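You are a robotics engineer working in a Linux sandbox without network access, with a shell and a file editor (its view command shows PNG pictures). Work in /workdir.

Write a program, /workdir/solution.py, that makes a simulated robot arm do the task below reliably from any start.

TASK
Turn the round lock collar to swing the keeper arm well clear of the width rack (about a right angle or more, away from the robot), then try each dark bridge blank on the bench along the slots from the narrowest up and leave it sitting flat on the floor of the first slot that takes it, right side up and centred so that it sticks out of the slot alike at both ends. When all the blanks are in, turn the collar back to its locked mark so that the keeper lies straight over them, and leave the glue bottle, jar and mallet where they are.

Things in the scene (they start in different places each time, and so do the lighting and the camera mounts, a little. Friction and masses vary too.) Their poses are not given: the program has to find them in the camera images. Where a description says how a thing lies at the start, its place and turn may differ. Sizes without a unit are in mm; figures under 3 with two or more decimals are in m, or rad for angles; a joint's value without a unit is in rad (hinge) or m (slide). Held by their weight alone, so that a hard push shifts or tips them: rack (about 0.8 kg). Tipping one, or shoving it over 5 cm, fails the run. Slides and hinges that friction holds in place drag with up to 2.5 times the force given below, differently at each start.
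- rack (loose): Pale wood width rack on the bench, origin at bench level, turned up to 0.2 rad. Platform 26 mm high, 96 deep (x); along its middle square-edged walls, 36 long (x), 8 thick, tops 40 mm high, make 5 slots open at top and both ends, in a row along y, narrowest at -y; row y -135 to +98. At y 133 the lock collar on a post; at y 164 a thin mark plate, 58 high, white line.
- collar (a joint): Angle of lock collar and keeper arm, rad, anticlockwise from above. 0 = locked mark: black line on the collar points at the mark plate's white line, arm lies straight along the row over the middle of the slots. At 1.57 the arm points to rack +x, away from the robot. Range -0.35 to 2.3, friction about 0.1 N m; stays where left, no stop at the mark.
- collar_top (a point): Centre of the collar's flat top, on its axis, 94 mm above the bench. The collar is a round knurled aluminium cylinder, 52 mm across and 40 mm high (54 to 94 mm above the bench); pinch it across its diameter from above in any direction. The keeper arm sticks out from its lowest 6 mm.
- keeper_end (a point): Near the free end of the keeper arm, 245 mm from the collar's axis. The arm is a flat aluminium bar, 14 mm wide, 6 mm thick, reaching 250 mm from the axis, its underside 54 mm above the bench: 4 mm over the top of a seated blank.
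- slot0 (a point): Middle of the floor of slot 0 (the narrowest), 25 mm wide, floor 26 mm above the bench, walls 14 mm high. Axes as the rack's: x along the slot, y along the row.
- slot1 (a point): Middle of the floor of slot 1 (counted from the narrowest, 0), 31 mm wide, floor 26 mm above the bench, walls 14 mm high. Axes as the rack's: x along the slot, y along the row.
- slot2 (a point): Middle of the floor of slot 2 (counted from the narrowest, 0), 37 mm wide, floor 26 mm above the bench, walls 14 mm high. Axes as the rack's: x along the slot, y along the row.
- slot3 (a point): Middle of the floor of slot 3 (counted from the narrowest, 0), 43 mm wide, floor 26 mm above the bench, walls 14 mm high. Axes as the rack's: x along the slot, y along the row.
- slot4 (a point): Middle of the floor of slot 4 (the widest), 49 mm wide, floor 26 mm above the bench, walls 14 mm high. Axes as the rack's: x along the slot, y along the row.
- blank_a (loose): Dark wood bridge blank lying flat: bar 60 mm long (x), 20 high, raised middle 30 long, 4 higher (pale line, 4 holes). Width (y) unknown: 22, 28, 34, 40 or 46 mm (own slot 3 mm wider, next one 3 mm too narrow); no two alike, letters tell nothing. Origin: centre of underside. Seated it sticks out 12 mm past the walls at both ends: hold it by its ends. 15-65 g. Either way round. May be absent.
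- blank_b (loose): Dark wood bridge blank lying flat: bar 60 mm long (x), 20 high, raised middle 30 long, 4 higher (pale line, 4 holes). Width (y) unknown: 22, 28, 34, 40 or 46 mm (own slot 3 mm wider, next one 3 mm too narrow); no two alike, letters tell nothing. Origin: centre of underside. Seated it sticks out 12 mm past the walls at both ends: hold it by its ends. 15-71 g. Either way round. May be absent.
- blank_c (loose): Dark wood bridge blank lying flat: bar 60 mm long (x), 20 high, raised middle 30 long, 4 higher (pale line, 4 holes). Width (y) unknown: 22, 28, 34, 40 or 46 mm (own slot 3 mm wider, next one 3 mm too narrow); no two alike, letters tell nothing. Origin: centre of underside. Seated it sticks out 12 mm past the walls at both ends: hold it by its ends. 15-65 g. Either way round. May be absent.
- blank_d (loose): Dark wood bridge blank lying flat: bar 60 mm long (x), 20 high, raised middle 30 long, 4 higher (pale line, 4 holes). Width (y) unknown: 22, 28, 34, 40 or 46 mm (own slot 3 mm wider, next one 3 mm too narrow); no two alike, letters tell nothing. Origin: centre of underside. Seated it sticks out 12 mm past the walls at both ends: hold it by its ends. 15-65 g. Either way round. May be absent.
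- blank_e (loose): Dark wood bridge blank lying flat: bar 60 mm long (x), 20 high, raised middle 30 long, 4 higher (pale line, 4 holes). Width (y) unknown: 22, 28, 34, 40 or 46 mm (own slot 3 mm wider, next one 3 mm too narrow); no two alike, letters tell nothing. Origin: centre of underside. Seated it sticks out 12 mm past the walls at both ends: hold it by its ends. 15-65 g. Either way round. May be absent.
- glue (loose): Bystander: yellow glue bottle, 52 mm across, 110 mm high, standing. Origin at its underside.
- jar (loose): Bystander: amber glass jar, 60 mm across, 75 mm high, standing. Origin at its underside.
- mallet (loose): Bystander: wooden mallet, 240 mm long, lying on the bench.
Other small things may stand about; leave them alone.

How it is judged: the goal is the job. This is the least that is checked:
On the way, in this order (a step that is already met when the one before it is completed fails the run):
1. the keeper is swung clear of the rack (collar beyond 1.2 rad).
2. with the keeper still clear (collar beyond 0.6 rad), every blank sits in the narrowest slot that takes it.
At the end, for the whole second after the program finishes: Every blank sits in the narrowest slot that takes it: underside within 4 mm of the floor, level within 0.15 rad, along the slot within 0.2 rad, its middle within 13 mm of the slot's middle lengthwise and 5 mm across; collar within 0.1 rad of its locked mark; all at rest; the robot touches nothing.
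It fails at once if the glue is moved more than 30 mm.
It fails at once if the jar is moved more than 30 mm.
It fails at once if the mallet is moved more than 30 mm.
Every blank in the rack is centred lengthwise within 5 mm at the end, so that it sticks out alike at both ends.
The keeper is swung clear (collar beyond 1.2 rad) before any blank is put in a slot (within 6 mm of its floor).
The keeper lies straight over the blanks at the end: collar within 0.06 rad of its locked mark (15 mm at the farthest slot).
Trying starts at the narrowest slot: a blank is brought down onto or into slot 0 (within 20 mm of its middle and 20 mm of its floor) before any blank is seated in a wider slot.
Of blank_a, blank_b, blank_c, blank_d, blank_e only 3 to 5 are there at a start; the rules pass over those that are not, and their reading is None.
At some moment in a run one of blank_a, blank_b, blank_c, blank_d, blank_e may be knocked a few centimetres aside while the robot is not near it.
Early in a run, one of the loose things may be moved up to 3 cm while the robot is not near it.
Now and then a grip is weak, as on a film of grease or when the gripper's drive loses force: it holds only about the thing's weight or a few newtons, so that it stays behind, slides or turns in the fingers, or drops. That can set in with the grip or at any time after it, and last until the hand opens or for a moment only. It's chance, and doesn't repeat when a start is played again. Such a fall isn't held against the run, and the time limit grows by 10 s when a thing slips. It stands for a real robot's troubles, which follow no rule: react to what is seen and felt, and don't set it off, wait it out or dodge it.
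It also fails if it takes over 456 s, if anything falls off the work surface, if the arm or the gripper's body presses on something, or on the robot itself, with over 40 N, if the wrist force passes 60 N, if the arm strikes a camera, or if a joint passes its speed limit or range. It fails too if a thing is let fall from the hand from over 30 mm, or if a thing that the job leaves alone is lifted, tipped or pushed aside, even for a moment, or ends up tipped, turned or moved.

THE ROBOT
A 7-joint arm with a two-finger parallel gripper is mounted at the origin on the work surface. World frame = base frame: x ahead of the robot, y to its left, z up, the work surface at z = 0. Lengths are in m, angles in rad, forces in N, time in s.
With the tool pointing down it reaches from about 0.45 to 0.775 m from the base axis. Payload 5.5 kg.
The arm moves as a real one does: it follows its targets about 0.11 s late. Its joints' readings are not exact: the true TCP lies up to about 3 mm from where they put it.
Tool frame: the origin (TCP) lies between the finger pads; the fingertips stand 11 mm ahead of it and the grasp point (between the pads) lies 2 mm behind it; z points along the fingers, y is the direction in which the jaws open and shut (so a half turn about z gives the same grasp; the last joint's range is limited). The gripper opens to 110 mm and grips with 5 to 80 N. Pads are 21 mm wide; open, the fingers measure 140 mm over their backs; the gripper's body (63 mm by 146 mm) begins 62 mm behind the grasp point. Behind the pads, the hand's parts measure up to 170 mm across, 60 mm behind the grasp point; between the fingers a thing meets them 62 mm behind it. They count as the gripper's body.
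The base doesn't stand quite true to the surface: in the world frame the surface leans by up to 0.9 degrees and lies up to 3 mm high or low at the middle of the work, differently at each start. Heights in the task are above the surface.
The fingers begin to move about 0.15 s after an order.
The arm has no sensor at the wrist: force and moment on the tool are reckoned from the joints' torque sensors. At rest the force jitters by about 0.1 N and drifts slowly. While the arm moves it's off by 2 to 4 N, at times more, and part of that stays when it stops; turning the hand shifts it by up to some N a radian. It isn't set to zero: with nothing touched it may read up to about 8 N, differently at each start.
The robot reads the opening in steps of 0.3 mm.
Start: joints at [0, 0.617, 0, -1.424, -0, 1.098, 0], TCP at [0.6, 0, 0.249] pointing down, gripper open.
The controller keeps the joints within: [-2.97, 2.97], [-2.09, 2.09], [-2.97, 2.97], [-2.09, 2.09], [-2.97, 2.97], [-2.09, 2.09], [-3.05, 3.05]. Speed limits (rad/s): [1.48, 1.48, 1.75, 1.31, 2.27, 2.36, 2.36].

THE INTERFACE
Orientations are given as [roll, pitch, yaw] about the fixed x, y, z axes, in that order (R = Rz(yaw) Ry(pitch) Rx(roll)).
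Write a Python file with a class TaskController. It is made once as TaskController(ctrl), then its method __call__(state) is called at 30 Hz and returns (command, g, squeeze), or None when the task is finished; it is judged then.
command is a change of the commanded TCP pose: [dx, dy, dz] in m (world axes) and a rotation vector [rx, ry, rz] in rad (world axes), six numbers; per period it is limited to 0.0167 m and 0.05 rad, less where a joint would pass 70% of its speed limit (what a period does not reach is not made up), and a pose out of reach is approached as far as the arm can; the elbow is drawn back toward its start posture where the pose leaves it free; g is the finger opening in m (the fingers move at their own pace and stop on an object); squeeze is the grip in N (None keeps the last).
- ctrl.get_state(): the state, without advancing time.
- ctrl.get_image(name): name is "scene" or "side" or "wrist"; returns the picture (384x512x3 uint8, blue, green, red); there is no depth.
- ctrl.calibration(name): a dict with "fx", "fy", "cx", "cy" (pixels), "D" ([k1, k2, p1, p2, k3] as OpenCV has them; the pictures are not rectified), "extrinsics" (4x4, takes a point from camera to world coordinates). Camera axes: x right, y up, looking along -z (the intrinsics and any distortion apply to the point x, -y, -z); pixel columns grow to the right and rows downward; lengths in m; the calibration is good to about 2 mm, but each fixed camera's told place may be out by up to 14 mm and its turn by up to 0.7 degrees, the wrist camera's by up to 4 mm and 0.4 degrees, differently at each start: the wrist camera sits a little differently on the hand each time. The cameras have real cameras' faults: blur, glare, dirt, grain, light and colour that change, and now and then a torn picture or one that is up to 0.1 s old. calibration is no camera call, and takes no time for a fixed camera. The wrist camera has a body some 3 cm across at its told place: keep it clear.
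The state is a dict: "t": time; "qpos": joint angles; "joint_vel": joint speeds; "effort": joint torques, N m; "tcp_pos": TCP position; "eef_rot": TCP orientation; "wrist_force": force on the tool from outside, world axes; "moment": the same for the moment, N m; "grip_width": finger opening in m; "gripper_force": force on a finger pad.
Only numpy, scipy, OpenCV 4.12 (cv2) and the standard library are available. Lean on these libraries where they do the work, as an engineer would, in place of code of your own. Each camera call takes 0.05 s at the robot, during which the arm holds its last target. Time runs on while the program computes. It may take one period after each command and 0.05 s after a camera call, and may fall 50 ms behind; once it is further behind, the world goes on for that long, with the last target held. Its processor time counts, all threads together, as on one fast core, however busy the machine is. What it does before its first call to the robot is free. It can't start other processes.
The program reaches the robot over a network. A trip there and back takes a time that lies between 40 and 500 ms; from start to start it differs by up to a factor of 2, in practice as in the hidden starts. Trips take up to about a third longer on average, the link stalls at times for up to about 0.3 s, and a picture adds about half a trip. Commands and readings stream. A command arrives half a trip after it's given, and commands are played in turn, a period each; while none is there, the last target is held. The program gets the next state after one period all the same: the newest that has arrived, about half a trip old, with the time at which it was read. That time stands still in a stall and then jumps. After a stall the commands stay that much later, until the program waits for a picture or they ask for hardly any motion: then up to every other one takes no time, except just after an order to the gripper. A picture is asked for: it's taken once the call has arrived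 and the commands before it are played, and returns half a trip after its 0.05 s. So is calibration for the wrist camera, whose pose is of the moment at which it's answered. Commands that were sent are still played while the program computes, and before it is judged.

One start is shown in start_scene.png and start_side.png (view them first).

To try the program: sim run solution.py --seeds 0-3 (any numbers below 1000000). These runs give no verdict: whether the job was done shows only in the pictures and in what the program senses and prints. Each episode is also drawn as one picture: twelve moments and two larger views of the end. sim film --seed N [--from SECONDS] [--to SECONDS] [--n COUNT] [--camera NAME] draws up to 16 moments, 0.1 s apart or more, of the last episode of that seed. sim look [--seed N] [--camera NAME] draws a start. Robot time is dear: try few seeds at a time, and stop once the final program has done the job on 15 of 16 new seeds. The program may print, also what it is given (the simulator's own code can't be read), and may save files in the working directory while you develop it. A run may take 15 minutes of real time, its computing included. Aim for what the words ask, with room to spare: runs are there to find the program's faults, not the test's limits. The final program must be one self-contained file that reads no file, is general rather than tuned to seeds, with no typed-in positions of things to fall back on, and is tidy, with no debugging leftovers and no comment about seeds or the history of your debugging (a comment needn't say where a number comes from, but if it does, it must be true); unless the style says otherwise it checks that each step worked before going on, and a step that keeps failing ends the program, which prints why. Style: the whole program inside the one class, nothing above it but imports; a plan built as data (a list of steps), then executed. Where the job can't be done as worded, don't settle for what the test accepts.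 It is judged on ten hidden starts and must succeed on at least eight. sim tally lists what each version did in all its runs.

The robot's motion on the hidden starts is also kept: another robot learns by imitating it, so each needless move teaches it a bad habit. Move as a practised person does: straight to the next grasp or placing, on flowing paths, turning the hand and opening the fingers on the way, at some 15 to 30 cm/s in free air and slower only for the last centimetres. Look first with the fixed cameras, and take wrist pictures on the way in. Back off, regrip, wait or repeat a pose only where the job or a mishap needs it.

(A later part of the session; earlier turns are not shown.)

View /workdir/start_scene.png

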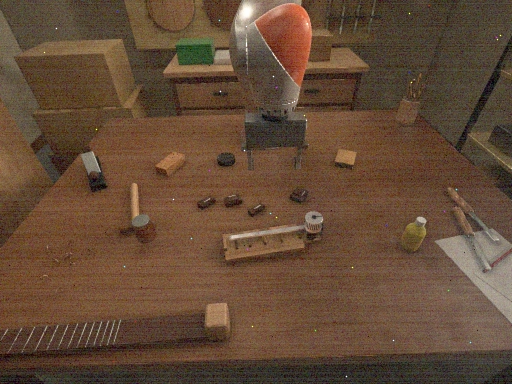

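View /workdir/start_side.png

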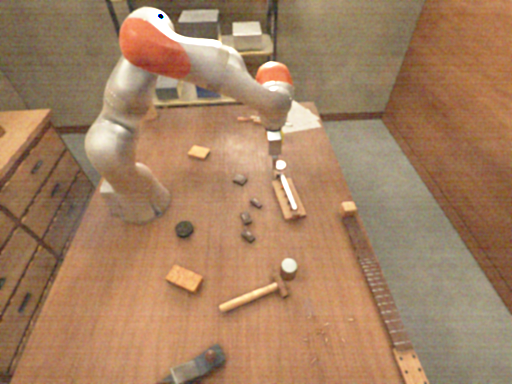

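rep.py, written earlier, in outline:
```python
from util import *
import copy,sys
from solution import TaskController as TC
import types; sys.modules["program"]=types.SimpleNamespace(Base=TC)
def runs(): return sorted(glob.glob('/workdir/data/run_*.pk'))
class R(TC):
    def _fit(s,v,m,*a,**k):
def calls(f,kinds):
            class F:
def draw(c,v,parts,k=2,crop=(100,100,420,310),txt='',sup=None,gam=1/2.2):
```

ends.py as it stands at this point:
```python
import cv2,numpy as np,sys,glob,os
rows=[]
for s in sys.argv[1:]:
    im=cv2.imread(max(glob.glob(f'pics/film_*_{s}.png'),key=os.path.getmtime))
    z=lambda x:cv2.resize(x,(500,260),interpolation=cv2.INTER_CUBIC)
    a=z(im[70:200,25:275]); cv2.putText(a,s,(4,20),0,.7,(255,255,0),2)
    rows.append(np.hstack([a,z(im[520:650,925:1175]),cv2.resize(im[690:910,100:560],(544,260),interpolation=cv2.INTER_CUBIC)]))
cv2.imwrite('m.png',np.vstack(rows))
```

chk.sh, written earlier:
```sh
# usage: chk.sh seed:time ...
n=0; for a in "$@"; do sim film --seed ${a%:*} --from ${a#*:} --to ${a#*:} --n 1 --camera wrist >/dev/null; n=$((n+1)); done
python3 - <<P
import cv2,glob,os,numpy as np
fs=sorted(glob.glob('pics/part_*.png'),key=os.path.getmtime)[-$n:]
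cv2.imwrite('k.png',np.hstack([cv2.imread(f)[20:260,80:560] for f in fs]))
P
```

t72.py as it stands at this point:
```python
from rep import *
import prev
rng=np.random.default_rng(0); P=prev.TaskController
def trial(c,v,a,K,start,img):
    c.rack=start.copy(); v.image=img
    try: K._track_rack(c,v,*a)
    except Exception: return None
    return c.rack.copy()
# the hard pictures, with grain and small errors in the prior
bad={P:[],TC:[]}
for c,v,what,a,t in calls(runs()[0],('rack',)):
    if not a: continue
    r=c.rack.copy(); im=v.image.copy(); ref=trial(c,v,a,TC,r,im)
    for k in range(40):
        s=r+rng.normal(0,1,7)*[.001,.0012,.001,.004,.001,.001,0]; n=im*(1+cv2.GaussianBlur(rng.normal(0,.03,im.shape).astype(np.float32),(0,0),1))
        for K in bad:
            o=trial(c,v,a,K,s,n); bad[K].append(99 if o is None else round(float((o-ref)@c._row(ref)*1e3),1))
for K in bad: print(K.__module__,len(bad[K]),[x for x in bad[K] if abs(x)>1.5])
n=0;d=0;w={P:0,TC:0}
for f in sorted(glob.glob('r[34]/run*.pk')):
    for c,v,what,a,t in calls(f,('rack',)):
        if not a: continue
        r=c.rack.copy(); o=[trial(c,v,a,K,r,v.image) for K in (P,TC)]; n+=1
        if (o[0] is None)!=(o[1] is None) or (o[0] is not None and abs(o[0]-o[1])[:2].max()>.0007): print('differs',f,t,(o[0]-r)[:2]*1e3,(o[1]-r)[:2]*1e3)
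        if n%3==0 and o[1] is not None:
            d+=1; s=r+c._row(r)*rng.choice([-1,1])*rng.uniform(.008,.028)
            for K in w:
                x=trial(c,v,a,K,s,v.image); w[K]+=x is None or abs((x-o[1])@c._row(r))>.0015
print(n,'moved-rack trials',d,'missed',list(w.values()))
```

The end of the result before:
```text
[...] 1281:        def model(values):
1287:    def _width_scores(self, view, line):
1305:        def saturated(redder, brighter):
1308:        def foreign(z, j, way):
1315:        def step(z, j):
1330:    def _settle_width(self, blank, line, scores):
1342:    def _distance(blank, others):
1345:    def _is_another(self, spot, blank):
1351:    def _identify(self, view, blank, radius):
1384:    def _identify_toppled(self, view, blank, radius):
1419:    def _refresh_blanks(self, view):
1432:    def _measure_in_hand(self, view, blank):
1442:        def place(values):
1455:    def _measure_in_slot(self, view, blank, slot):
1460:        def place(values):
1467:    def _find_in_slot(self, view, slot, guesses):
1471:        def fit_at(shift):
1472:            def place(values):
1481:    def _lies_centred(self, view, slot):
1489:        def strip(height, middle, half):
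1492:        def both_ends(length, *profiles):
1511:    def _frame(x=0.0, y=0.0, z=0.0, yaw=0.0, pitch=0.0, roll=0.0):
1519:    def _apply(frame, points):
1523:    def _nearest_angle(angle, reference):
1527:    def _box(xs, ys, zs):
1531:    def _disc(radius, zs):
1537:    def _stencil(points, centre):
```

```bash
cd /workdir && sed -n 1015,1095p solution.py && python3 - <<'E'
s=open('t72.py').read()
a=s.index("bad={P"); b=s.index("n=0;d=0")
s=s[:a]+s[b:]
s=s.replace("print('differs',f,t,(o[0]-r)[:2]*1e3,(o[1]-r)[:2]*1e3)","print('differs',f,t,[None if x is None else (x-r)[:2]*1e3 for x in o],flush=True)")
open('t73.py','w').write(s)
E
time python3 t73.py
```

```text
                template -= cv2.GaussianBlur(template, (0, 0), 6)
                match = match + cv2.matchTemplate(layer, template / np.abs(template).sum(), cv2.TM_CCORR)
            _, value, _, (j, i) = cv2.minMaxLoc(match)
            best = max(best, (value, xs[i + 55], ys[j + 95], yaw))
        return np.array(best[1:])

    def _fit_rack(self, view, prior, sigma, reaches, covered=()):
        """Fits the rack. Walls and seated blanks, which show well only in some lights, are scored apart."""
        front = [*self._hand_parts(view), *covered]
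        fit = self._fit(view, lambda values: front + self._rack_parts(view, values[:7], values[7:]),
                        [*prior, 0, 0, 0, 0.2], [*sigma, 1.0, 0.7, 0.5, 0.3], reaches)
        fit.values = fit.values[:7]
        number = fit.part - len(front)
        walls = np.isin(number - 6, range(2 * (len(self.seated) + len(self.WALL_Y_MM))))
        fit.plain_score, fit.wall_score, fit.collar_score = [
            fit.support[some].sum() / max(some.sum(), 1) for some in (~walls, walls, np.isin(number, (0, 2)))]
        return fit

    def _row(self, rack):
        """The change of the rack's pose per metre of sliding along its row of slots."""
        return np.r_[self._frame(*rack[:6])[:3, 1], 0, 0, 0, 0]

    def _find_rack(self, view):
        middle = view.hand[:2, 3] + [0.04, 0]       # of what the camera sees
        x, y, yaw = self._search_rack(view, middle, (0.15, 0.2), np.arange(-0.27, 0.28, 0.03))
        sigma = [0.004, 0.004, 0.002, 0.03, 0.005, 0.005, 0.05]

        def best(starts, reaches):
            fits = [self._fit_rack(view, start * [1, 1, 0, 1, 0, 0, 1], sigma, reaches) for start in starts]
            return max(fits, key=lambda fit: fit.plain_score)

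        angles = np.arange(-0.32, 0.5, 0.08)
        fit = best(np.array([[x, y, 0, yaw, 0, 0, angle] for angle in angles]), (5, 2.5))
        if fit.plain_score < 0.68:                  # glare can mislead the search along the row
            fit = best(fit.values + np.linspace(-0.06, 0.06, 9)[:, None] * self._row(fit.values), (6, 4, 2.5))
        fit = best([fit.values], (3, 2, 1.5))
        if fit.plain_score < 0.55:
            raise self.Setback("the rack is not in sight")
        self.rack = fit.values

    def _track_rack(self, view, held=None, least=0.0):
        """Updates the rack's pose from a close picture, searching for it anew if it has moved.

        least is the support required from the edges that place the rack along its row.
        """
        covered = []
        if held is not None:
            covered = [(corners, None, True) for corners, *_ in
                       self._blank_parts(view, view.hand @ held.in_hand, held.width + 0.003)]
        give = 0.0004 if held is None else 0.0012   # the collar end tells little of height and tilt
        sigma = [0.003, 0.002, give / (1 + len(self.seated)), 0.015, give, give, 0.02]

        def refit(start):
            return self._fit_rack(view, start, [0.004, 0.004, *sigma[2:]], (8, 4, 2.5, 1.5), covered)

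        def ends(fit):
            return fit.collar_score if held is None else fit.wall_score

        fit = self._fit_rack(view, self.rack, sigma, (5, 2.5, 1.5), covered)
        if fit.plain_score < 0.62:
            start = self.rack.copy()
            yaws = self.rack[3] + np.arange(-0.24, 0.25, 0.03)
            start[[0, 1, 3]] = self._search_rack(view, self.rack[:2], (0.045, 0.045), yaws, covered)
            other = refit(start)
            if other.plain_score > fit.plain_score + 0.08:
                fit = other
        row = self._row(fit.values)
        slid = (fit.values - self.rack) @ row
        convincing = 0.5 if held is None else 0.3 if self.seated else 0.62
        if ends(fit) < convincing or abs(slid) > 0.004:
            other = max((refit(fit.values + (shift - slid) * row) for shift in np.linspace(-0.03, 0.03, 9)),
                        key=lambda one: ends(one) + (1 if held is None else 0.2) * one.plain_score)
            if ends(other) > ends(fit) + 0.06 or abs(slid) > 0.034:
                fit = other
        if fit.plain_score < 0.4 or ends(fit) < least:
            raise self.Setback("the rack is not clear in the picture")
        self.rack = fit.values

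    def _search_keeper(self, view):
        """The collar angle at which a grey strip runs over the wood; the expected one if none stands out."""
        angles, radii = np.arange(-0.4, 2.35, 0.01), np.arange(0.036, 0.245, 0.004)
differs r4/run_1799231527.89.pk 53.15 [array([-0.63,  0.38]), None]
242 moved-rack trials 80 missed [np.int64(9), np.int64(11)]

real	1m49.439s
user	1m50.333s
sys	0m1.474s
```

```bash
cd /workdir && cat > t74.py <<'E'
from rep import *
for c,v,what,a,t in calls('r4/run_1799231527.89.pk',('rack',)):
    if abs(t-53.15)<.1:
        o=c._fit_rack; r=c.rack.copy()
        def f(*k):
            x=o(*k); print(np.round((x.values-r)[:3]*1e3,1),round(x.plain_score,2),round(x.wall_score,2),round(x.collar_score,2)); return x
        c._fit_rack=f; print(a[1:],c.seated.keys() if hasattr(c.seated,'keys') else c.seated)
        cv2.imwrite('k.png',np.clip(v.image*(255 if v.image.max()<3 else 1),0,255).astype(np.uint8))
        try: c._track_rack(v,*a)
        except Exception as e: print(e)
E
python3 t74.py; sed -n 384,398p solution.py
```

```text
() dict_keys([0, 1, 3, 2])
[-0.6  0.4  0. ] 0.62 0.15 0.58
[ -2.9 -31.4  -0.1] 0.18 0.0 0.21
[ -2.1 -21.    0. ] 0.29 0.0 0.08
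[ -1.2 -15.1  -0.1] 0.26 0.0 0.12
[-0.9  0.4 -0. ] 0.42 0.15 0.57
[-0.6  0.4  0. ] 0.62 0.15 0.58
[-0.6  0.4  0. ] 0.62 0.15 0.58
[0.7 4.6 0. ] 0.17 0.39 0.08
[ 0.3 18.8  0.1] 0.21 0.0 0.06
[ 1.7 30.9  0.1] 0.11 0.08 0.06
the rack is not clear in the picture
    def _sidestep(self, blank, slot):
        """Shift that keeps a much too wide blank off a seated neighbour while it spans the slot."""
        overhang = (blank.width - self.WIDTHS[slot] - self.SLOT_PLAY) / 2
        return max(0.0, overhang - 0.005) * ((slot - 1 in self.seated) - (slot + 1 in self.seated))

    def _sight_slot(self, blank):
        """Measures the held blank and the rack in one picture, so that their errors cancel."""
        for _ in range(2):
            view = yield from self._look()
            self._feel(blank)
            if self._measure_in_hand(view, blank):
                self._track_rack(view, blank)
                return
        raise self.Setback("the blank has shifted in the fingers")
```

```bash
cd /workdir && python3 - <<'E'
s=open('solution.py').read()
old="""            other = max((refit(fit.values + (shift - slid) * row) for shift in np.linspace(-0.03, 0.03, 9)),
                        key=lambda one: ends(one) + (1 if held is None else 0.2) * one.plain_score)
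"""
new="""            others = [refit(fit.values + (shift - slid) * row) for shift in np.linspace(-0.03, 0.03, 9)]
            weight = 1 if held is None else 0.2
            other = max(others, key=lambda one: (one.plain_score > 0.4, ends(one) + weight * one.plain_score))
"""
assert old in s
open('solution.py','w').write(s.replace(old,new))
s=open('t72.py').read()
s=s.replace("print('differs',f,t,(o[0]-r)[:2]*1e3,(o[1]-r)[:2]*1e3)","print('differs',f,t,[None if x is None else (x-r)[:2]*1e3 for x in o],flush=True)")
s=s.replace("w[K]+=x is None or abs((x-o[1])@c._row(r))>.0015","m=x is None or abs((x-o[1])@c._row(r))>.0015; w[K]+=m; m and print(K.__module__,f,t,len(c.seated),None if x is None else round((x-o[1])@c._row(r)*1e3,1))")
open('t72.py','w').write(s)
E
cat rep.py | head -20; time python3 t72.py; awk 'length>110' solution.py
```

```text
from util import *
import copy,sys
from solution import TaskController as TC
np.set_printoptions(precision=2,suppress=True,linewidth=200)
import types; sys.modules["program"]=types.SimpleNamespace(Base=TC)
def runs(): return sorted(glob.glob('/workdir/data/run_*.pk'))
class R(TC):
    def _fit(s,v,m,*a,**k):
        f=super()._fit(v,m,*a,**k); f.parts=m(f.values); s.fits.append(f); return f
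def calls(f,kinds):
    rec,log,cams=pickle.load(open(f,'rb'))
    for r in rec:
        for what,data in r['calls']:
            if what not in kinds: continue
            class F:
                get_state=staticmethod(lambda:r['state']); get_image=staticmethod(lambda n:r['raw'])
            c=R(F); c.cameras=cams; c.fits=[]
            a,c.rack,c.seated,c.blanks,c.bottle,c.jar,c.bystanders=copy.deepcopy(data)
            yield c,c._picture(r['name']),what,a,r['state']['t']
def draw(c,v,parts,k=2,crop=(100,100,420,310),txt='',sup=None,gam=1/2.2):
prev 80 [-26.0, -25.9, -25.9, -25.9, -25.9, -25.9, -25.9, -26.0, -26.0, -25.9, -26.0, -25.9, -26.0, -25.9, -25.8, -26.0]
solution 80 []
prev r3/run_1799223216.26.pk 40.6083 2 25.8
solution r3/run_1799223216.26.pk 40.6083 2 25.8
prev r3/run_1799223217.75.pk 23.7167 1 29.3
solution r3/run_1799223217.75.pk 23.7167 1 29.3
solution r3/run_1799223231.95.pk 44.1917 2 -57.1
prev r3/run_1799224163.30.pk 64.9167 4 -11.5
solution r3/run_1799224163.30.pk 64.9167 4 -11.5
prev r3/run_1799225031.22.pk 24.875 1 -12.8
solution r3/run_1799225031.22.pk 24.875 1 -12.8
prev r3/run_1799226916.00.pk 25.5333 1 -11.6
solution r3/run_1799226916.00.pk 25.5333 1 -11.6
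prev r4/run_1799227405.53.pk 45.7833 2 -12.1
solution r4/run_1799227405.53.pk 45.7833 2 -12.1
prev r4/run_1799227405.53.pk 89.5833 3 -13.4
solution r4/run_1799227405.53.pk 89.5833 3 -13.4
prev r4/run_1799227737.03.pk 76.1333 4 10.6
solution r4/run_1799227737.03.pk 76.1333 4 10.6
solution r4/run_1799227819.58.pk 52.6 3 -56.7
prev r4/run_1799228413.51.pk 118.1417 1 -49.5
solution r4/run_1799228413.51.pk 118.1417 1 -49.5
prev r4/run_1799228705.38.pk 27.4083 1 -50.4
solution r4/run_1799228705.38.pk 27.4083 1 -50.4
242 moved-rack trials 80 missed [np.int64(10), np.int64(12)]

real	3m8.786s
user	3m9.729s
sys	0m1.668s
```

```bash
cd /workdir && python3 -m pyflakes solution.py; sim run solution.py --seeds 1201 | grep -v drawn; sim run solution.py --seeds 1300-1302 | grep -v drawn; python3 ends.py 1201 1300 1301 1302
```

View /workdir/m.png

```text
seed 1201: ran (61.78 s, 2.2 s of it while the program computed)
  peaks (forces smoothed over 0.04 s; joint_speed as a share of its limit): {'wrist_N': 23.61, 'joint_speed': 0.56}
  printed:
    done: slots [0, 2, 3, 4] filled, collar at -0.009 rad
1 run
seed 1300: ran (64.57 s, 1.9 s of it while the program computed)
  peaks (forces smoothed over 0.04 s; joint_speed as a share of its limit): {'wrist_N': 25.76, 'joint_speed': 0.56}
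  printed:
    done: slots [0, 1, 2, 3, 4] filled, collar at -0.011 rad
seed 1301: ran (72.07 s, 2.17 s of it while the program computed)
  peaks (forces smoothed over 0.04 s; joint_speed as a share of its limit): {'wrist_N': 25.23, 'joint_speed': 0.56}
  printed:
    49.6 s, withdraw and check the row: blanks off centre in slots [1]
    done: slots [0, 1, 4] filled, collar at -0.011 rad
seed 1302: ran (82.96 s, 3.06 s of it while the program computed)
  peaks (forces smoothed over 0.04 s; joint_speed as a share of its limit): {'wrist_N': 23.24, 'joint_speed': 0.56}
  printed:
    27.5 s, seat blank 2: the blank is not where it was seen
    done: slots [0, 1, 2, 3, 4] filled, collar at -0.011 rad
3 run
```

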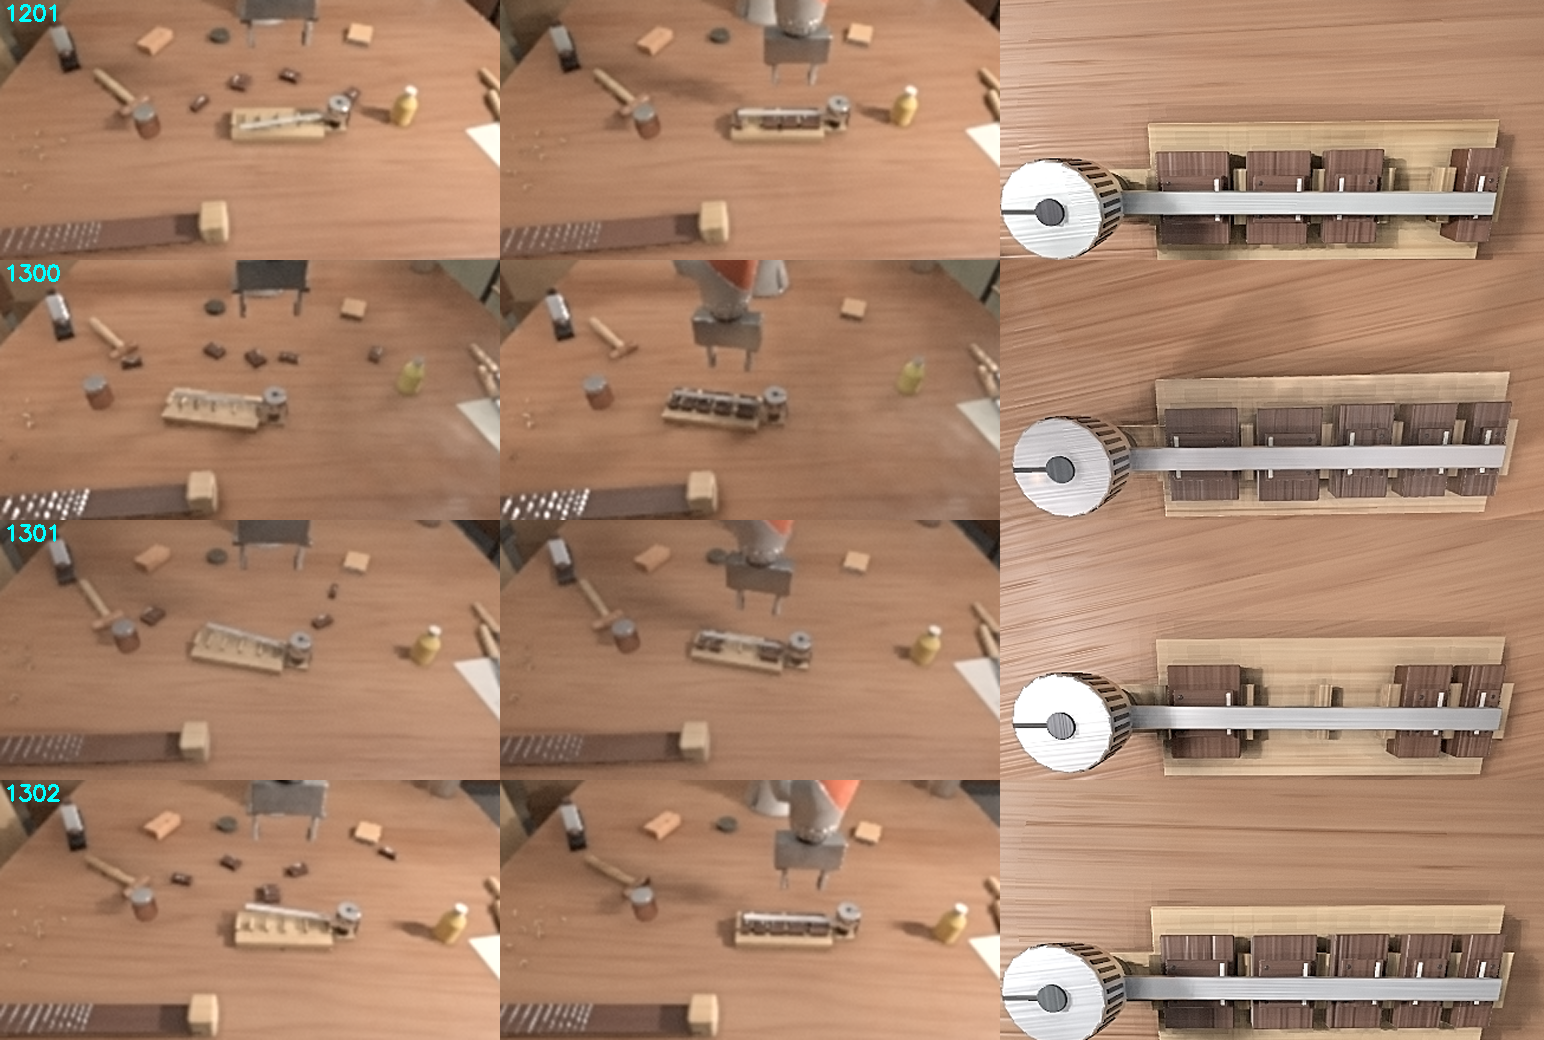

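```bash
cd /workdir && sim run solution.py --seeds 1303-1306 | grep -v drawn; python3 ends.py 1303 1304 1305 1306
```

View /workdir/m.png

```text
seed 1303: ran (56.29 s, 2.06 s of it while the program computed)
  peaks (forces smoothed over 0.04 s; joint_speed as a share of its limit): {'wrist_N': 25.1, 'joint_speed': 0.56}
  printed:
    done: slots [0, 2, 3, 4] filled, collar at -0.015 rad
seed 1304: ran (84.87 s, 1.91 s of it while the program computed)
  peaks (forces smoothed over 0.04 s; joint_speed as a share of its limit): {'wrist_N': 26.22, 'joint_speed': 0.56}
  printed:
    30.5 s, seat blank 2: the grip has gone weak
    63.1 s, withdraw and check the row: blanks off centre in slots [4]
    done: slots [1, 3, 4] filled, collar at 0.003 rad
seed 1305: ran (63.53 s, 1.84 s of it while the program computed)
  peaks (forces smoothed over 0.04 s; joint_speed as a share of its limit): {'wrist_N': 26.27, 'joint_speed': 0.55}
  printed:
    done: slots [0, 1, 2, 3, 4] filled, collar at -0.003 rad
seed 1306: ran (66.88 s, 1.9 s of it while the program computed)
  peaks (forces smoothed over 0.04 s; joint_speed as a share of its limit): {'wrist_N': 22.44, 'joint_speed': 0.56}
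  printed:
    36.2 s, seat blank 3: the blank has shifted in the fingers
    done: slots [0, 1, 2, 3, 4] filled, collar at 0.001 rad
4 run
```

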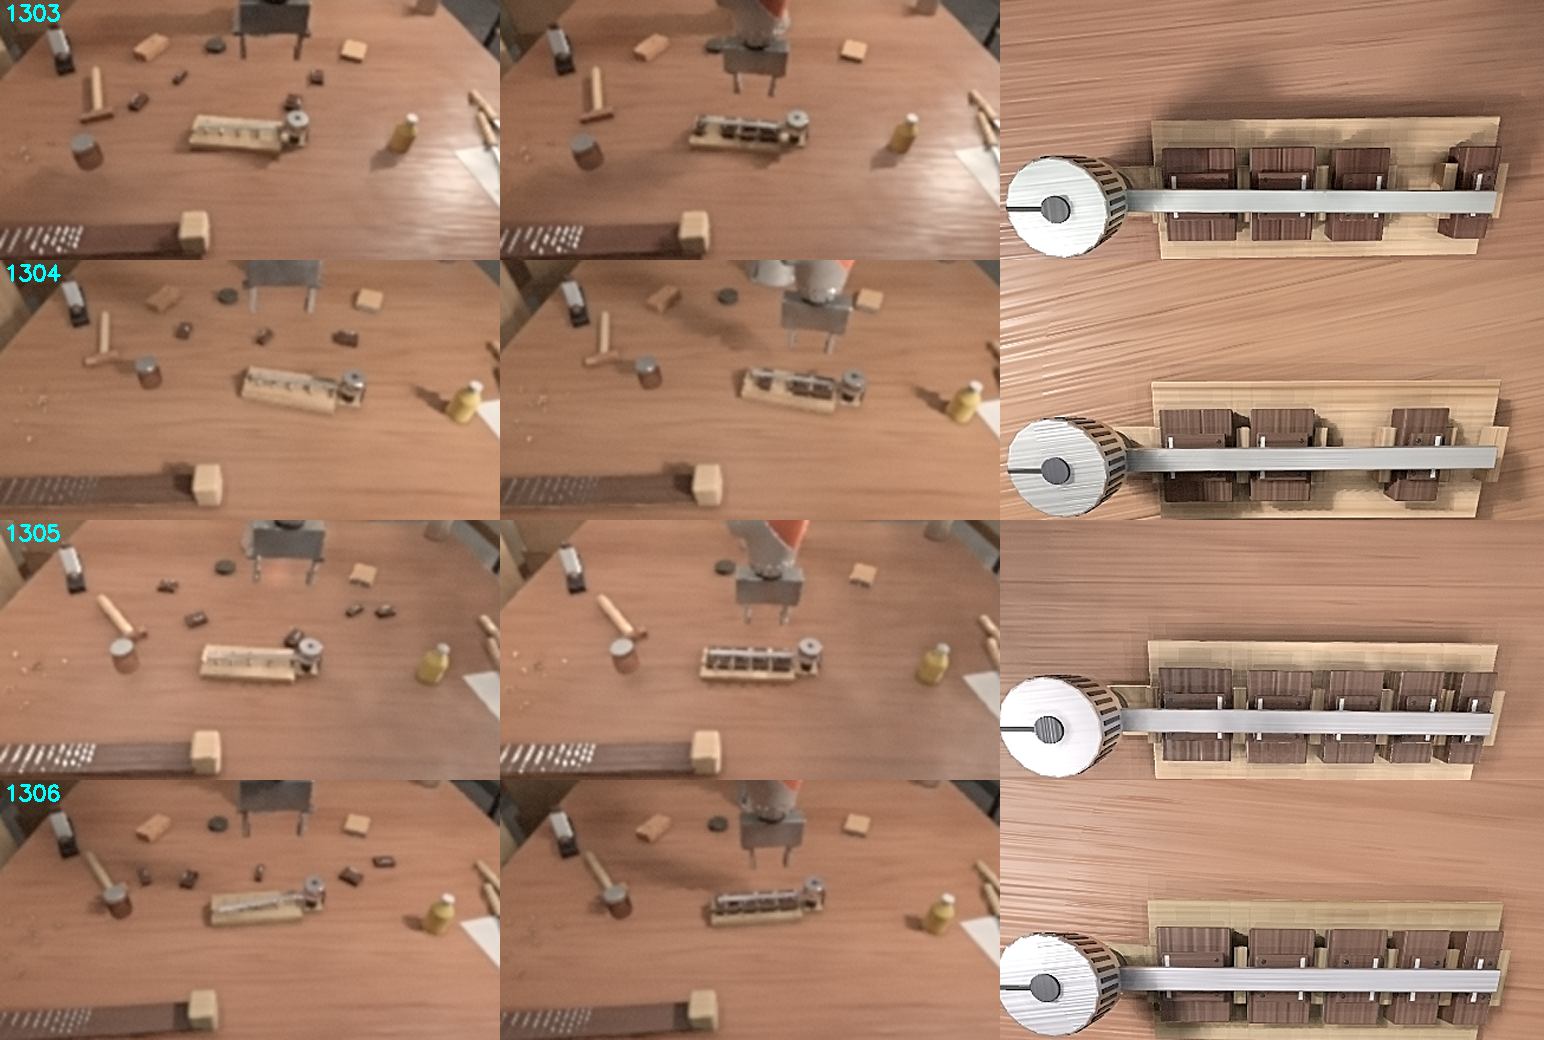

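```bash
cd /workdir && sim run solution.py --seeds 1307-1310 | grep -v drawn; python3 ends.py 1307 1308 1309 1310
```

View /workdir/m.png

```text
seed 1307: ran (68.86 s, 1.93 s of it while the program computed)
  peaks (forces smoothed over 0.04 s; joint_speed as a share of its limit): {'wrist_N': 27.5, 'joint_speed': 0.55}
  printed:
    done: slots [0, 1, 3, 4] filled, collar at -0.013 rad
seed 1308: ran (85.01 s, 2.01 s of it while the program computed)
  peaks (forces smoothed over 0.04 s; joint_speed as a share of its limit): {'wrist_N': 26.25, 'joint_speed': 0.56}
  printed:
    21.8 s, seat blank 2: the grip has gone weak
    63.4 s, withdraw and check the row: blanks off centre in slots [0]
    done: slots [0, 1, 2, 3, 4] filled, collar at 0.002 rad
seed 1309: ran (67.73 s, 2.05 s of it while the program computed)
  peaks (forces smoothed over 0.04 s; joint_speed as a share of its limit): {'wrist_N': 21.51, 'joint_speed': 0.55}
  printed:
    13.8 s, seat blank 1: the grip has gone weak
    34.0 s, seat blank 3: the grip has gone weak
    done: slots [0, 1, 2, 3, 4] filled, collar at -0.004 rad
seed 1310: ran (58.73 s, 2.12 s of it while the program computed)
  peaks (forces smoothed over 0.04 s; joint_speed as a share of its limit): {'wrist_N': 27.26, 'joint_speed': 0.56}
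  printed:
    done: slots [0, 2, 3, 4] filled, collar at -0.005 rad
4 run
```

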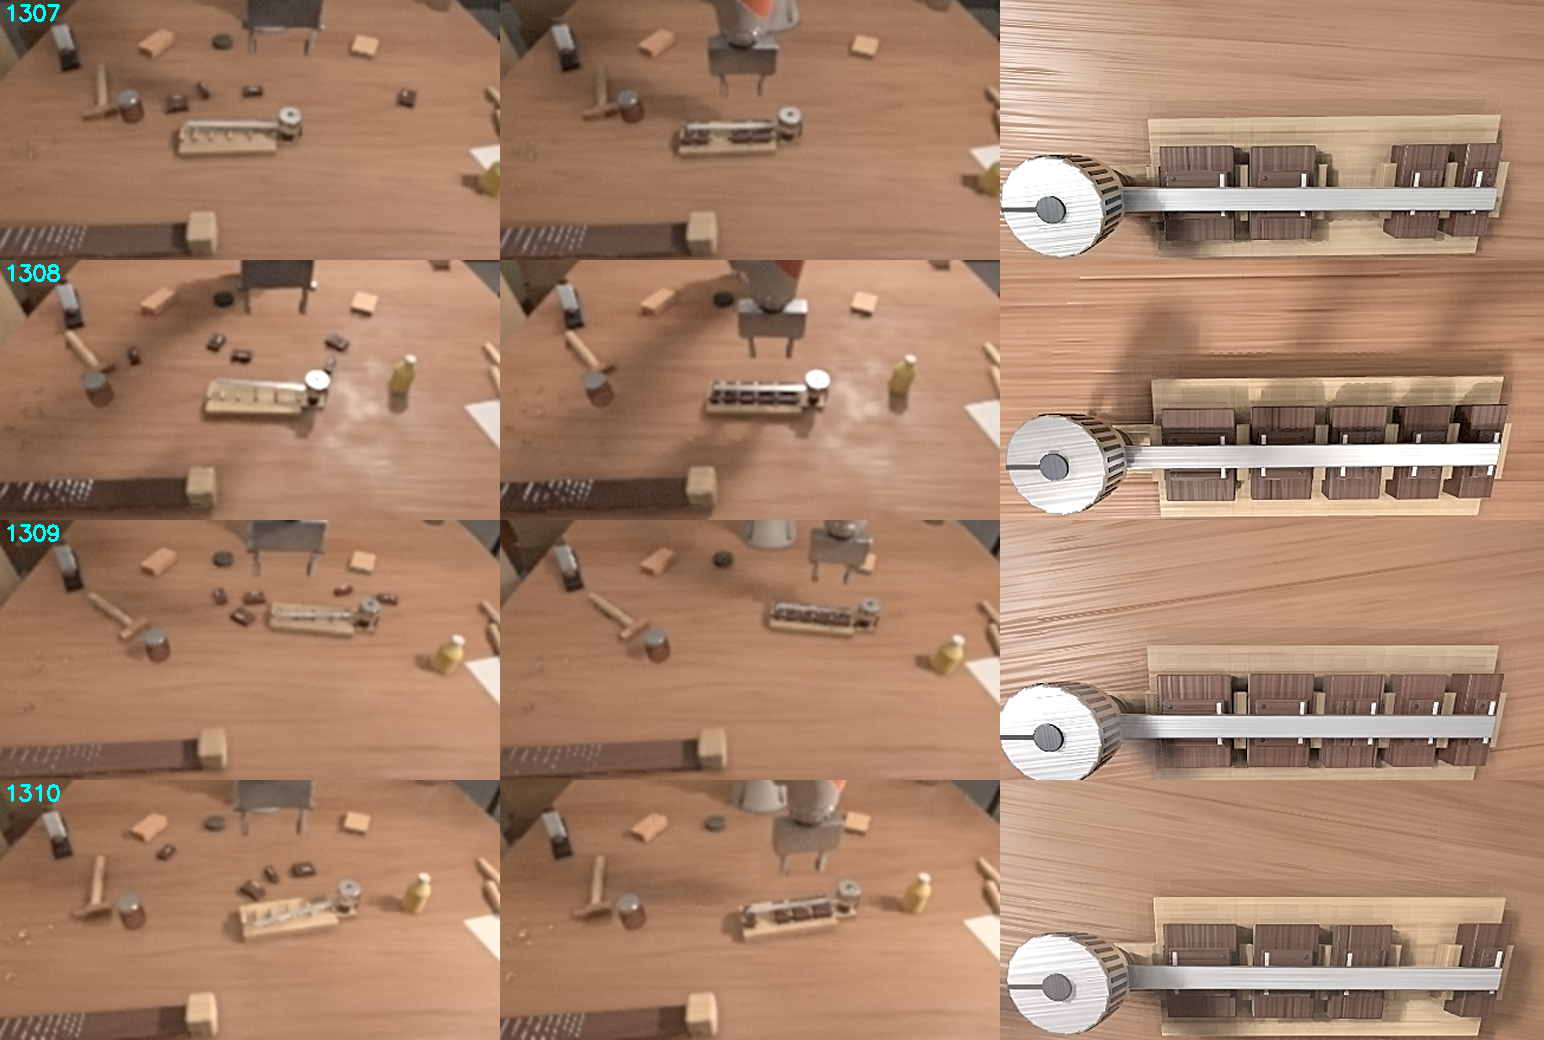

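```bash
cd /workdir && sim run solution.py --seeds 1311-1315 | grep -v drawn; python3 ends.py 1311 1312 1313 1314 1315
```

View /workdir/m.png

```text
seed 1311: ran (69.65 s, 2.16 s of it while the program computed)
  peaks (forces smoothed over 0.04 s; joint_speed as a share of its limit): {'wrist_N': 23.59, 'joint_speed': 0.57}
  printed:
    done: slots [0, 1, 2, 3, 4] filled, collar at -0.013 rad
seed 1312: ran (107.73 s, 3.37 s of it while the program computed)
  peaks (forces smoothed over 0.04 s; joint_speed as a share of its limit): {'wrist_N': 47.71, 'joint_speed': 0.56}
  printed:
    45.7 s, seat blank 3: the blank does not sit properly in slot 4
    66.3 s, withdraw and check the row: blanks off centre in slots [0]
    86.5 s, withdraw and check the row: blanks off centre in slots [0]
    done: slots [0, 3, 4] filled, collar at 0.004 rad
seed 1313: ran (58.33 s, 1.83 s of it while the program computed)
  peaks (forces smoothed over 0.04 s; joint_speed as a share of its limit): {'wrist_N': 24.56, 'joint_speed': 0.56}
  printed:
    done: slots [0, 1, 2, 3] filled, collar at -0.016 rad
seed 1314: ran (47.59 s, 1.77 s of it while the program computed)
  peaks (forces smoothed over 0.04 s; joint_speed as a share of its limit): {'wrist_N': 24.17, 'joint_speed': 0.56}
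  printed:
    done: slots [0, 2, 4] filled, collar at -0.006 rad
seed 1315: ran (83.33 s, 1.94 s of it while the program computed)
  peaks (forces smoothed over 0.04 s; joint_speed as a share of its limit): {'wrist_N': 24.78, 'joint_speed': 0.56}
  printed:
    18.0 s, seat blank 1: the grip has gone weak
    49.0 s, seat blank 3: the blank has shifted in the fingers
    done: slots [0, 1, 2, 3, 4] filled, collar at -0.016 rad
5 run
```

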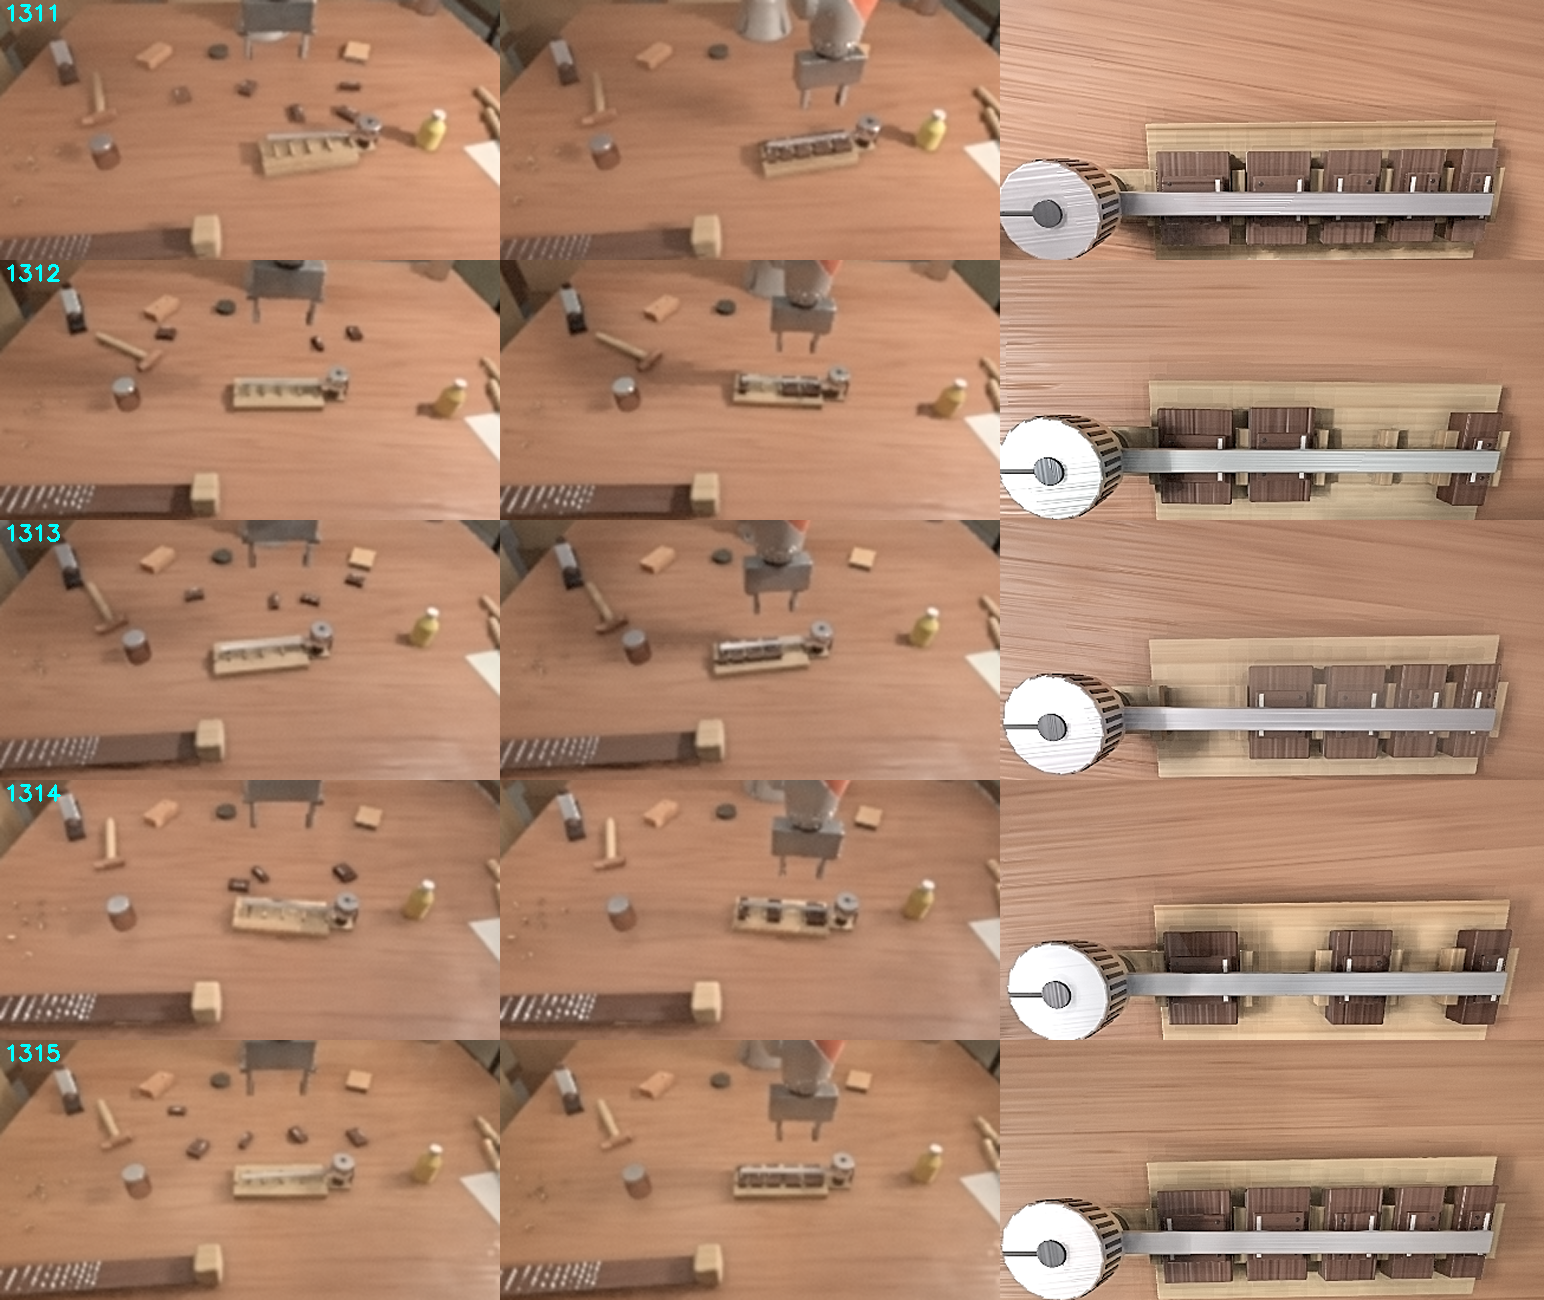

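Call bash:
```json
{"restart": true}
```

```bash
cd /workdir && timeout 60 sim tally | tail -25; sha256sum solution.py; md5sum solution.py; python3 -m pyflakes solution.py; grep -nEi "seed|debug|dbg|open\(|pickle|imwrite" solution.py; grep -n "print(" solution.py; head -14 solution.py; cat chk.sh; timeout 100 sim film --seed 1312 --from 38 --to 53 --n 16 --camera wrist
```

```bash
cd /workdir && timeout 150 sh chk.sh 1301:49.6 1304:63.1 1308:63.4 1312:66.3 1312:86.5; ls -la k.png
```

View /workdir/k.png

```text
versions 1-43: 157 runs
version 44, off.py: 1 runs, on seeds 805; peak wrist force 21 N, highest fall 0 mm, largest shift of a thing to be left alone 0 mm
version 45, dev.py: 2 runs, on seeds 805,900; peak wrist force 27 N, highest fall 3 mm, largest shift of a thing to be left alone 0 mm
version 46, solution.py: 4 runs, on seeds 900-903; peak wrist force 28 N, highest fall 1 mm, largest shift of a thing to be left alone 0 mm
version 47, solution.py: 9 runs, on seeds 900,1000-1007; peak wrist force 27 N, highest fall 1 mm, largest shift of a thing to be left alone 0 mm
version 48, dev.py: 1 runs, on seeds 1006; peak wrist force 25 N, highest fall 0 mm, largest shift of a thing to be left alone 0 mm
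version 49, solution.py: 1 runs, on seeds 1006; peak wrist force 20 N, highest fall 0 mm, largest shift of a thing to be left alone 0 mm
version 50, solution.py: 4 runs, on seeds 1100-1103; peak wrist force 27 N, highest fall 0 mm, largest shift of a thing to be left alone 0 mm
version 51, off.py: 1 runs, on seeds 1102; peak wrist force 26 N, highest fall 0 mm, largest shift of a thing to be left alone 0 mm
version 52, solution.py: 4 runs, on seeds 1200-1203; peak wrist force 71 N, highest fall 0 mm, largest shift of a thing to be left alone 0 mm
version 53, off.py: 1 runs, on seeds 1201; peak wrist force 61 N, highest fall 3 mm, largest shift of a thing to be left alone 0 mm
version 54, off.py: 1 runs, on seeds 1201; peak wrist force 20 N, highest fall 0 mm, largest shift of a thing to be left alone 0 mm
version 55, solution.py as it stands: 17 runs, on seeds 1201,1300-1315; peak wrist force 48 N, highest fall 2 mm, largest shift of a thing to be left alone 0 mm
62530070bd3f0418fd4104d237d99289986fc7d51676840515495a3ddbe3c347  solution.py
56421821a4b6f975ea6d86929d7c8565  solution.py
462:        yield from self._await_open()
486:            yield from self._await_open()
657:            yield from self._await_open()
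710:            yield from self._await_open()
713:    def _await_open(self):
101:            print(f"done: slots {sorted(self.seated)} filled, collar at {self.rack[6]:.3f} rad")
117:                    print(f"{self.state['t']:.1f} s, {name}: {why}")
119:                print(f"giving up: '{name}' failed {self.ATTEMPTS} times")
import itertools
from types import SimpleNamespace

import cv2
import numpy as np
from scipy import ndimage
from scipy.spatial.transform import Rotation


class TaskController:
    """Opens the keeper, gauges each blank along the free slots by touch, and locks the keeper.

    Things are located by fitting their outlines to picture edges. The hand frame has its origin
    at the TCP, z up along the fingers, y along the jaws and x towards the wrist camera. A pose is
# usage: chk.sh seed:time ...
n=0; for a in "$@"; do sim film --seed ${a%:*} --from ${a#*:} --to ${a#*:} --n 1 --camera wrist >/dev/null; n=$((n+1)); done
python3 - <<P
import cv2,glob,os,numpy as np
fs=sorted(glob.glob('pics/part_*.png'),key=os.path.getmtime)[-$n:]
cv2.imwrite('k.png',np.hstack([cv2.imread(f)[20:260,80:560] for f in fs]))
P
picture: /workdir/pics/part_33_1312.png
```

```text
-rw-r--r-- 1 agent agent 916502 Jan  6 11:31 k.png
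```

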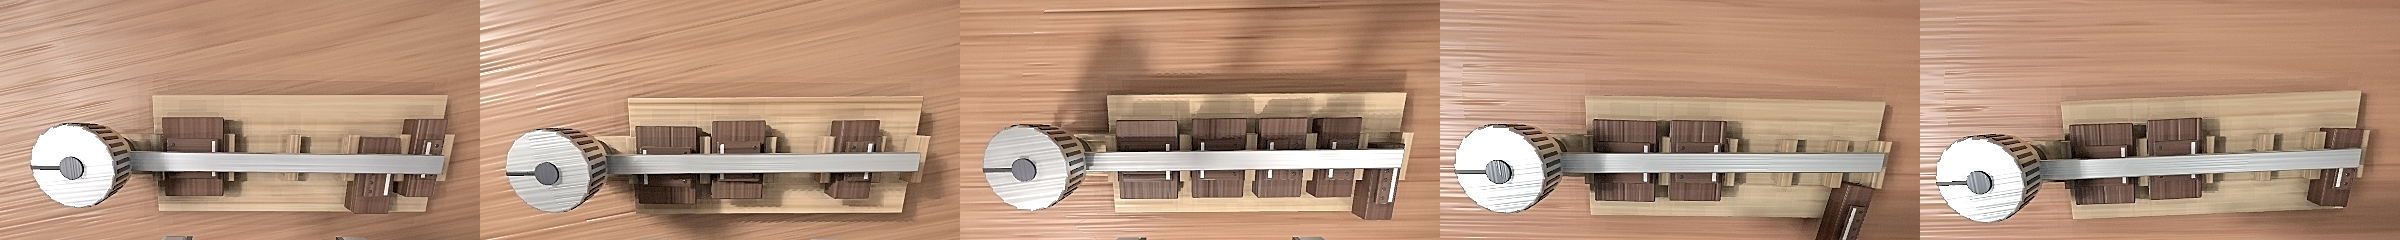

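View /workdir/pics/part_33_1312.png

```bash
cd /workdir && timeout 100 sim film --seed 1312 --from 72 --to 82 --n 16 --camera wrist | tee /tmp/o; cp $(awk '/picture/{print $2}' /tmp/o) k2.png
```

View /workdir/k2.png

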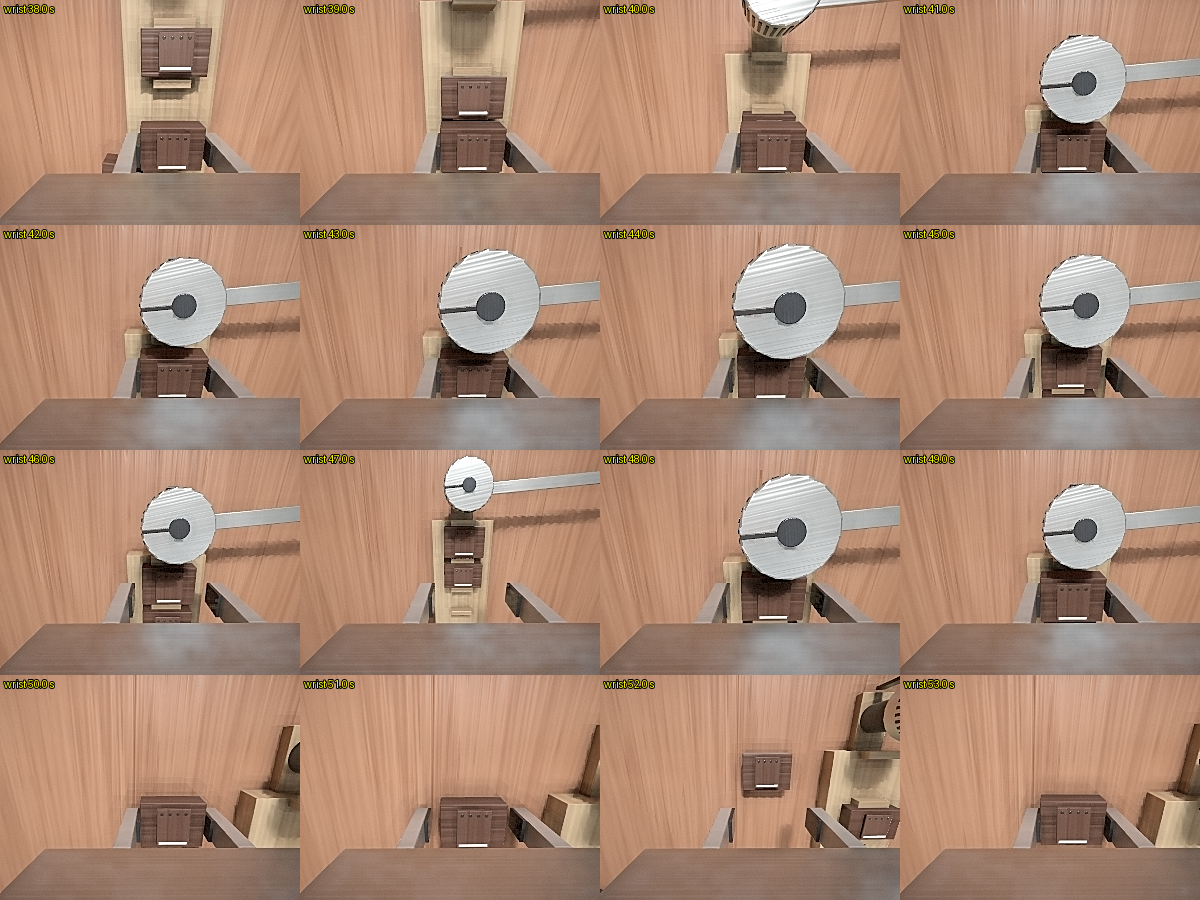

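```text
picture: /workdir/pics/part_39_1312.png
```

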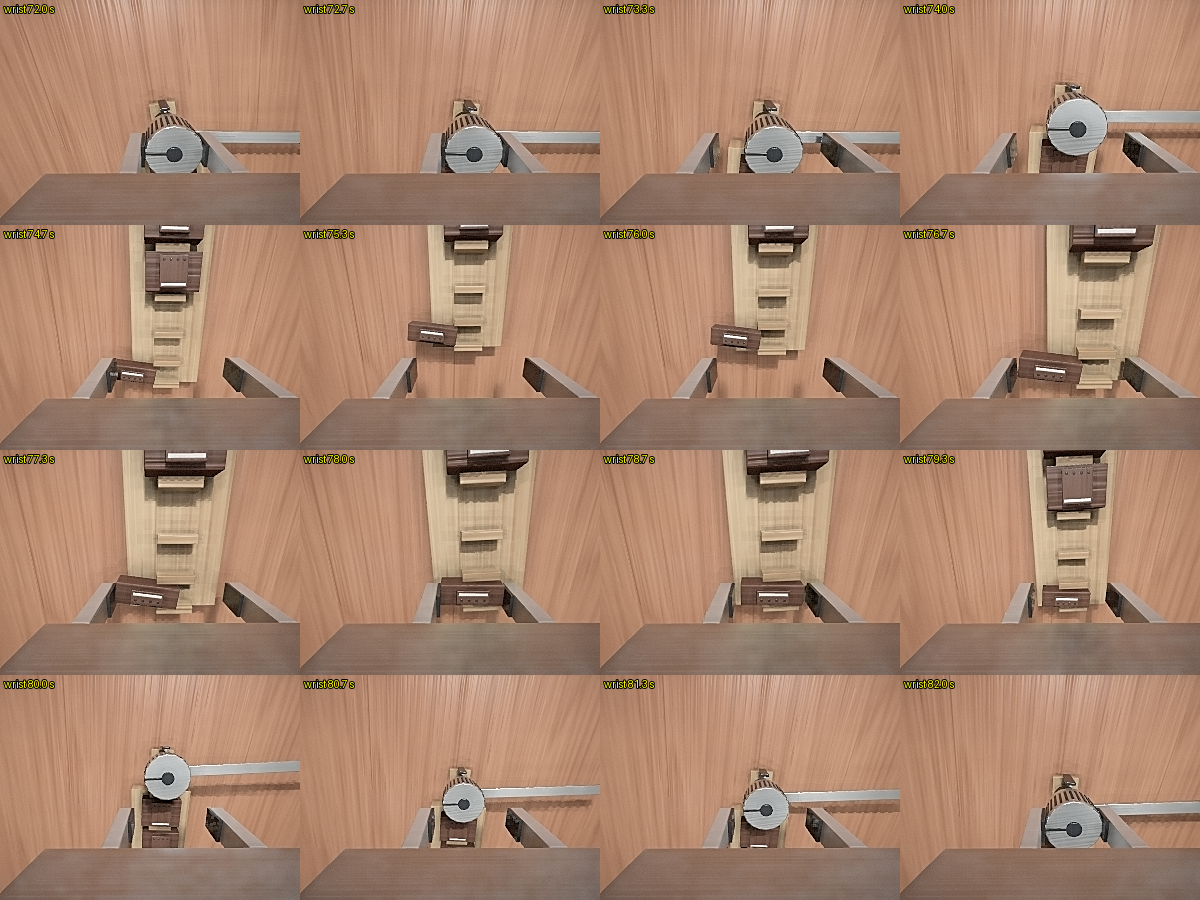

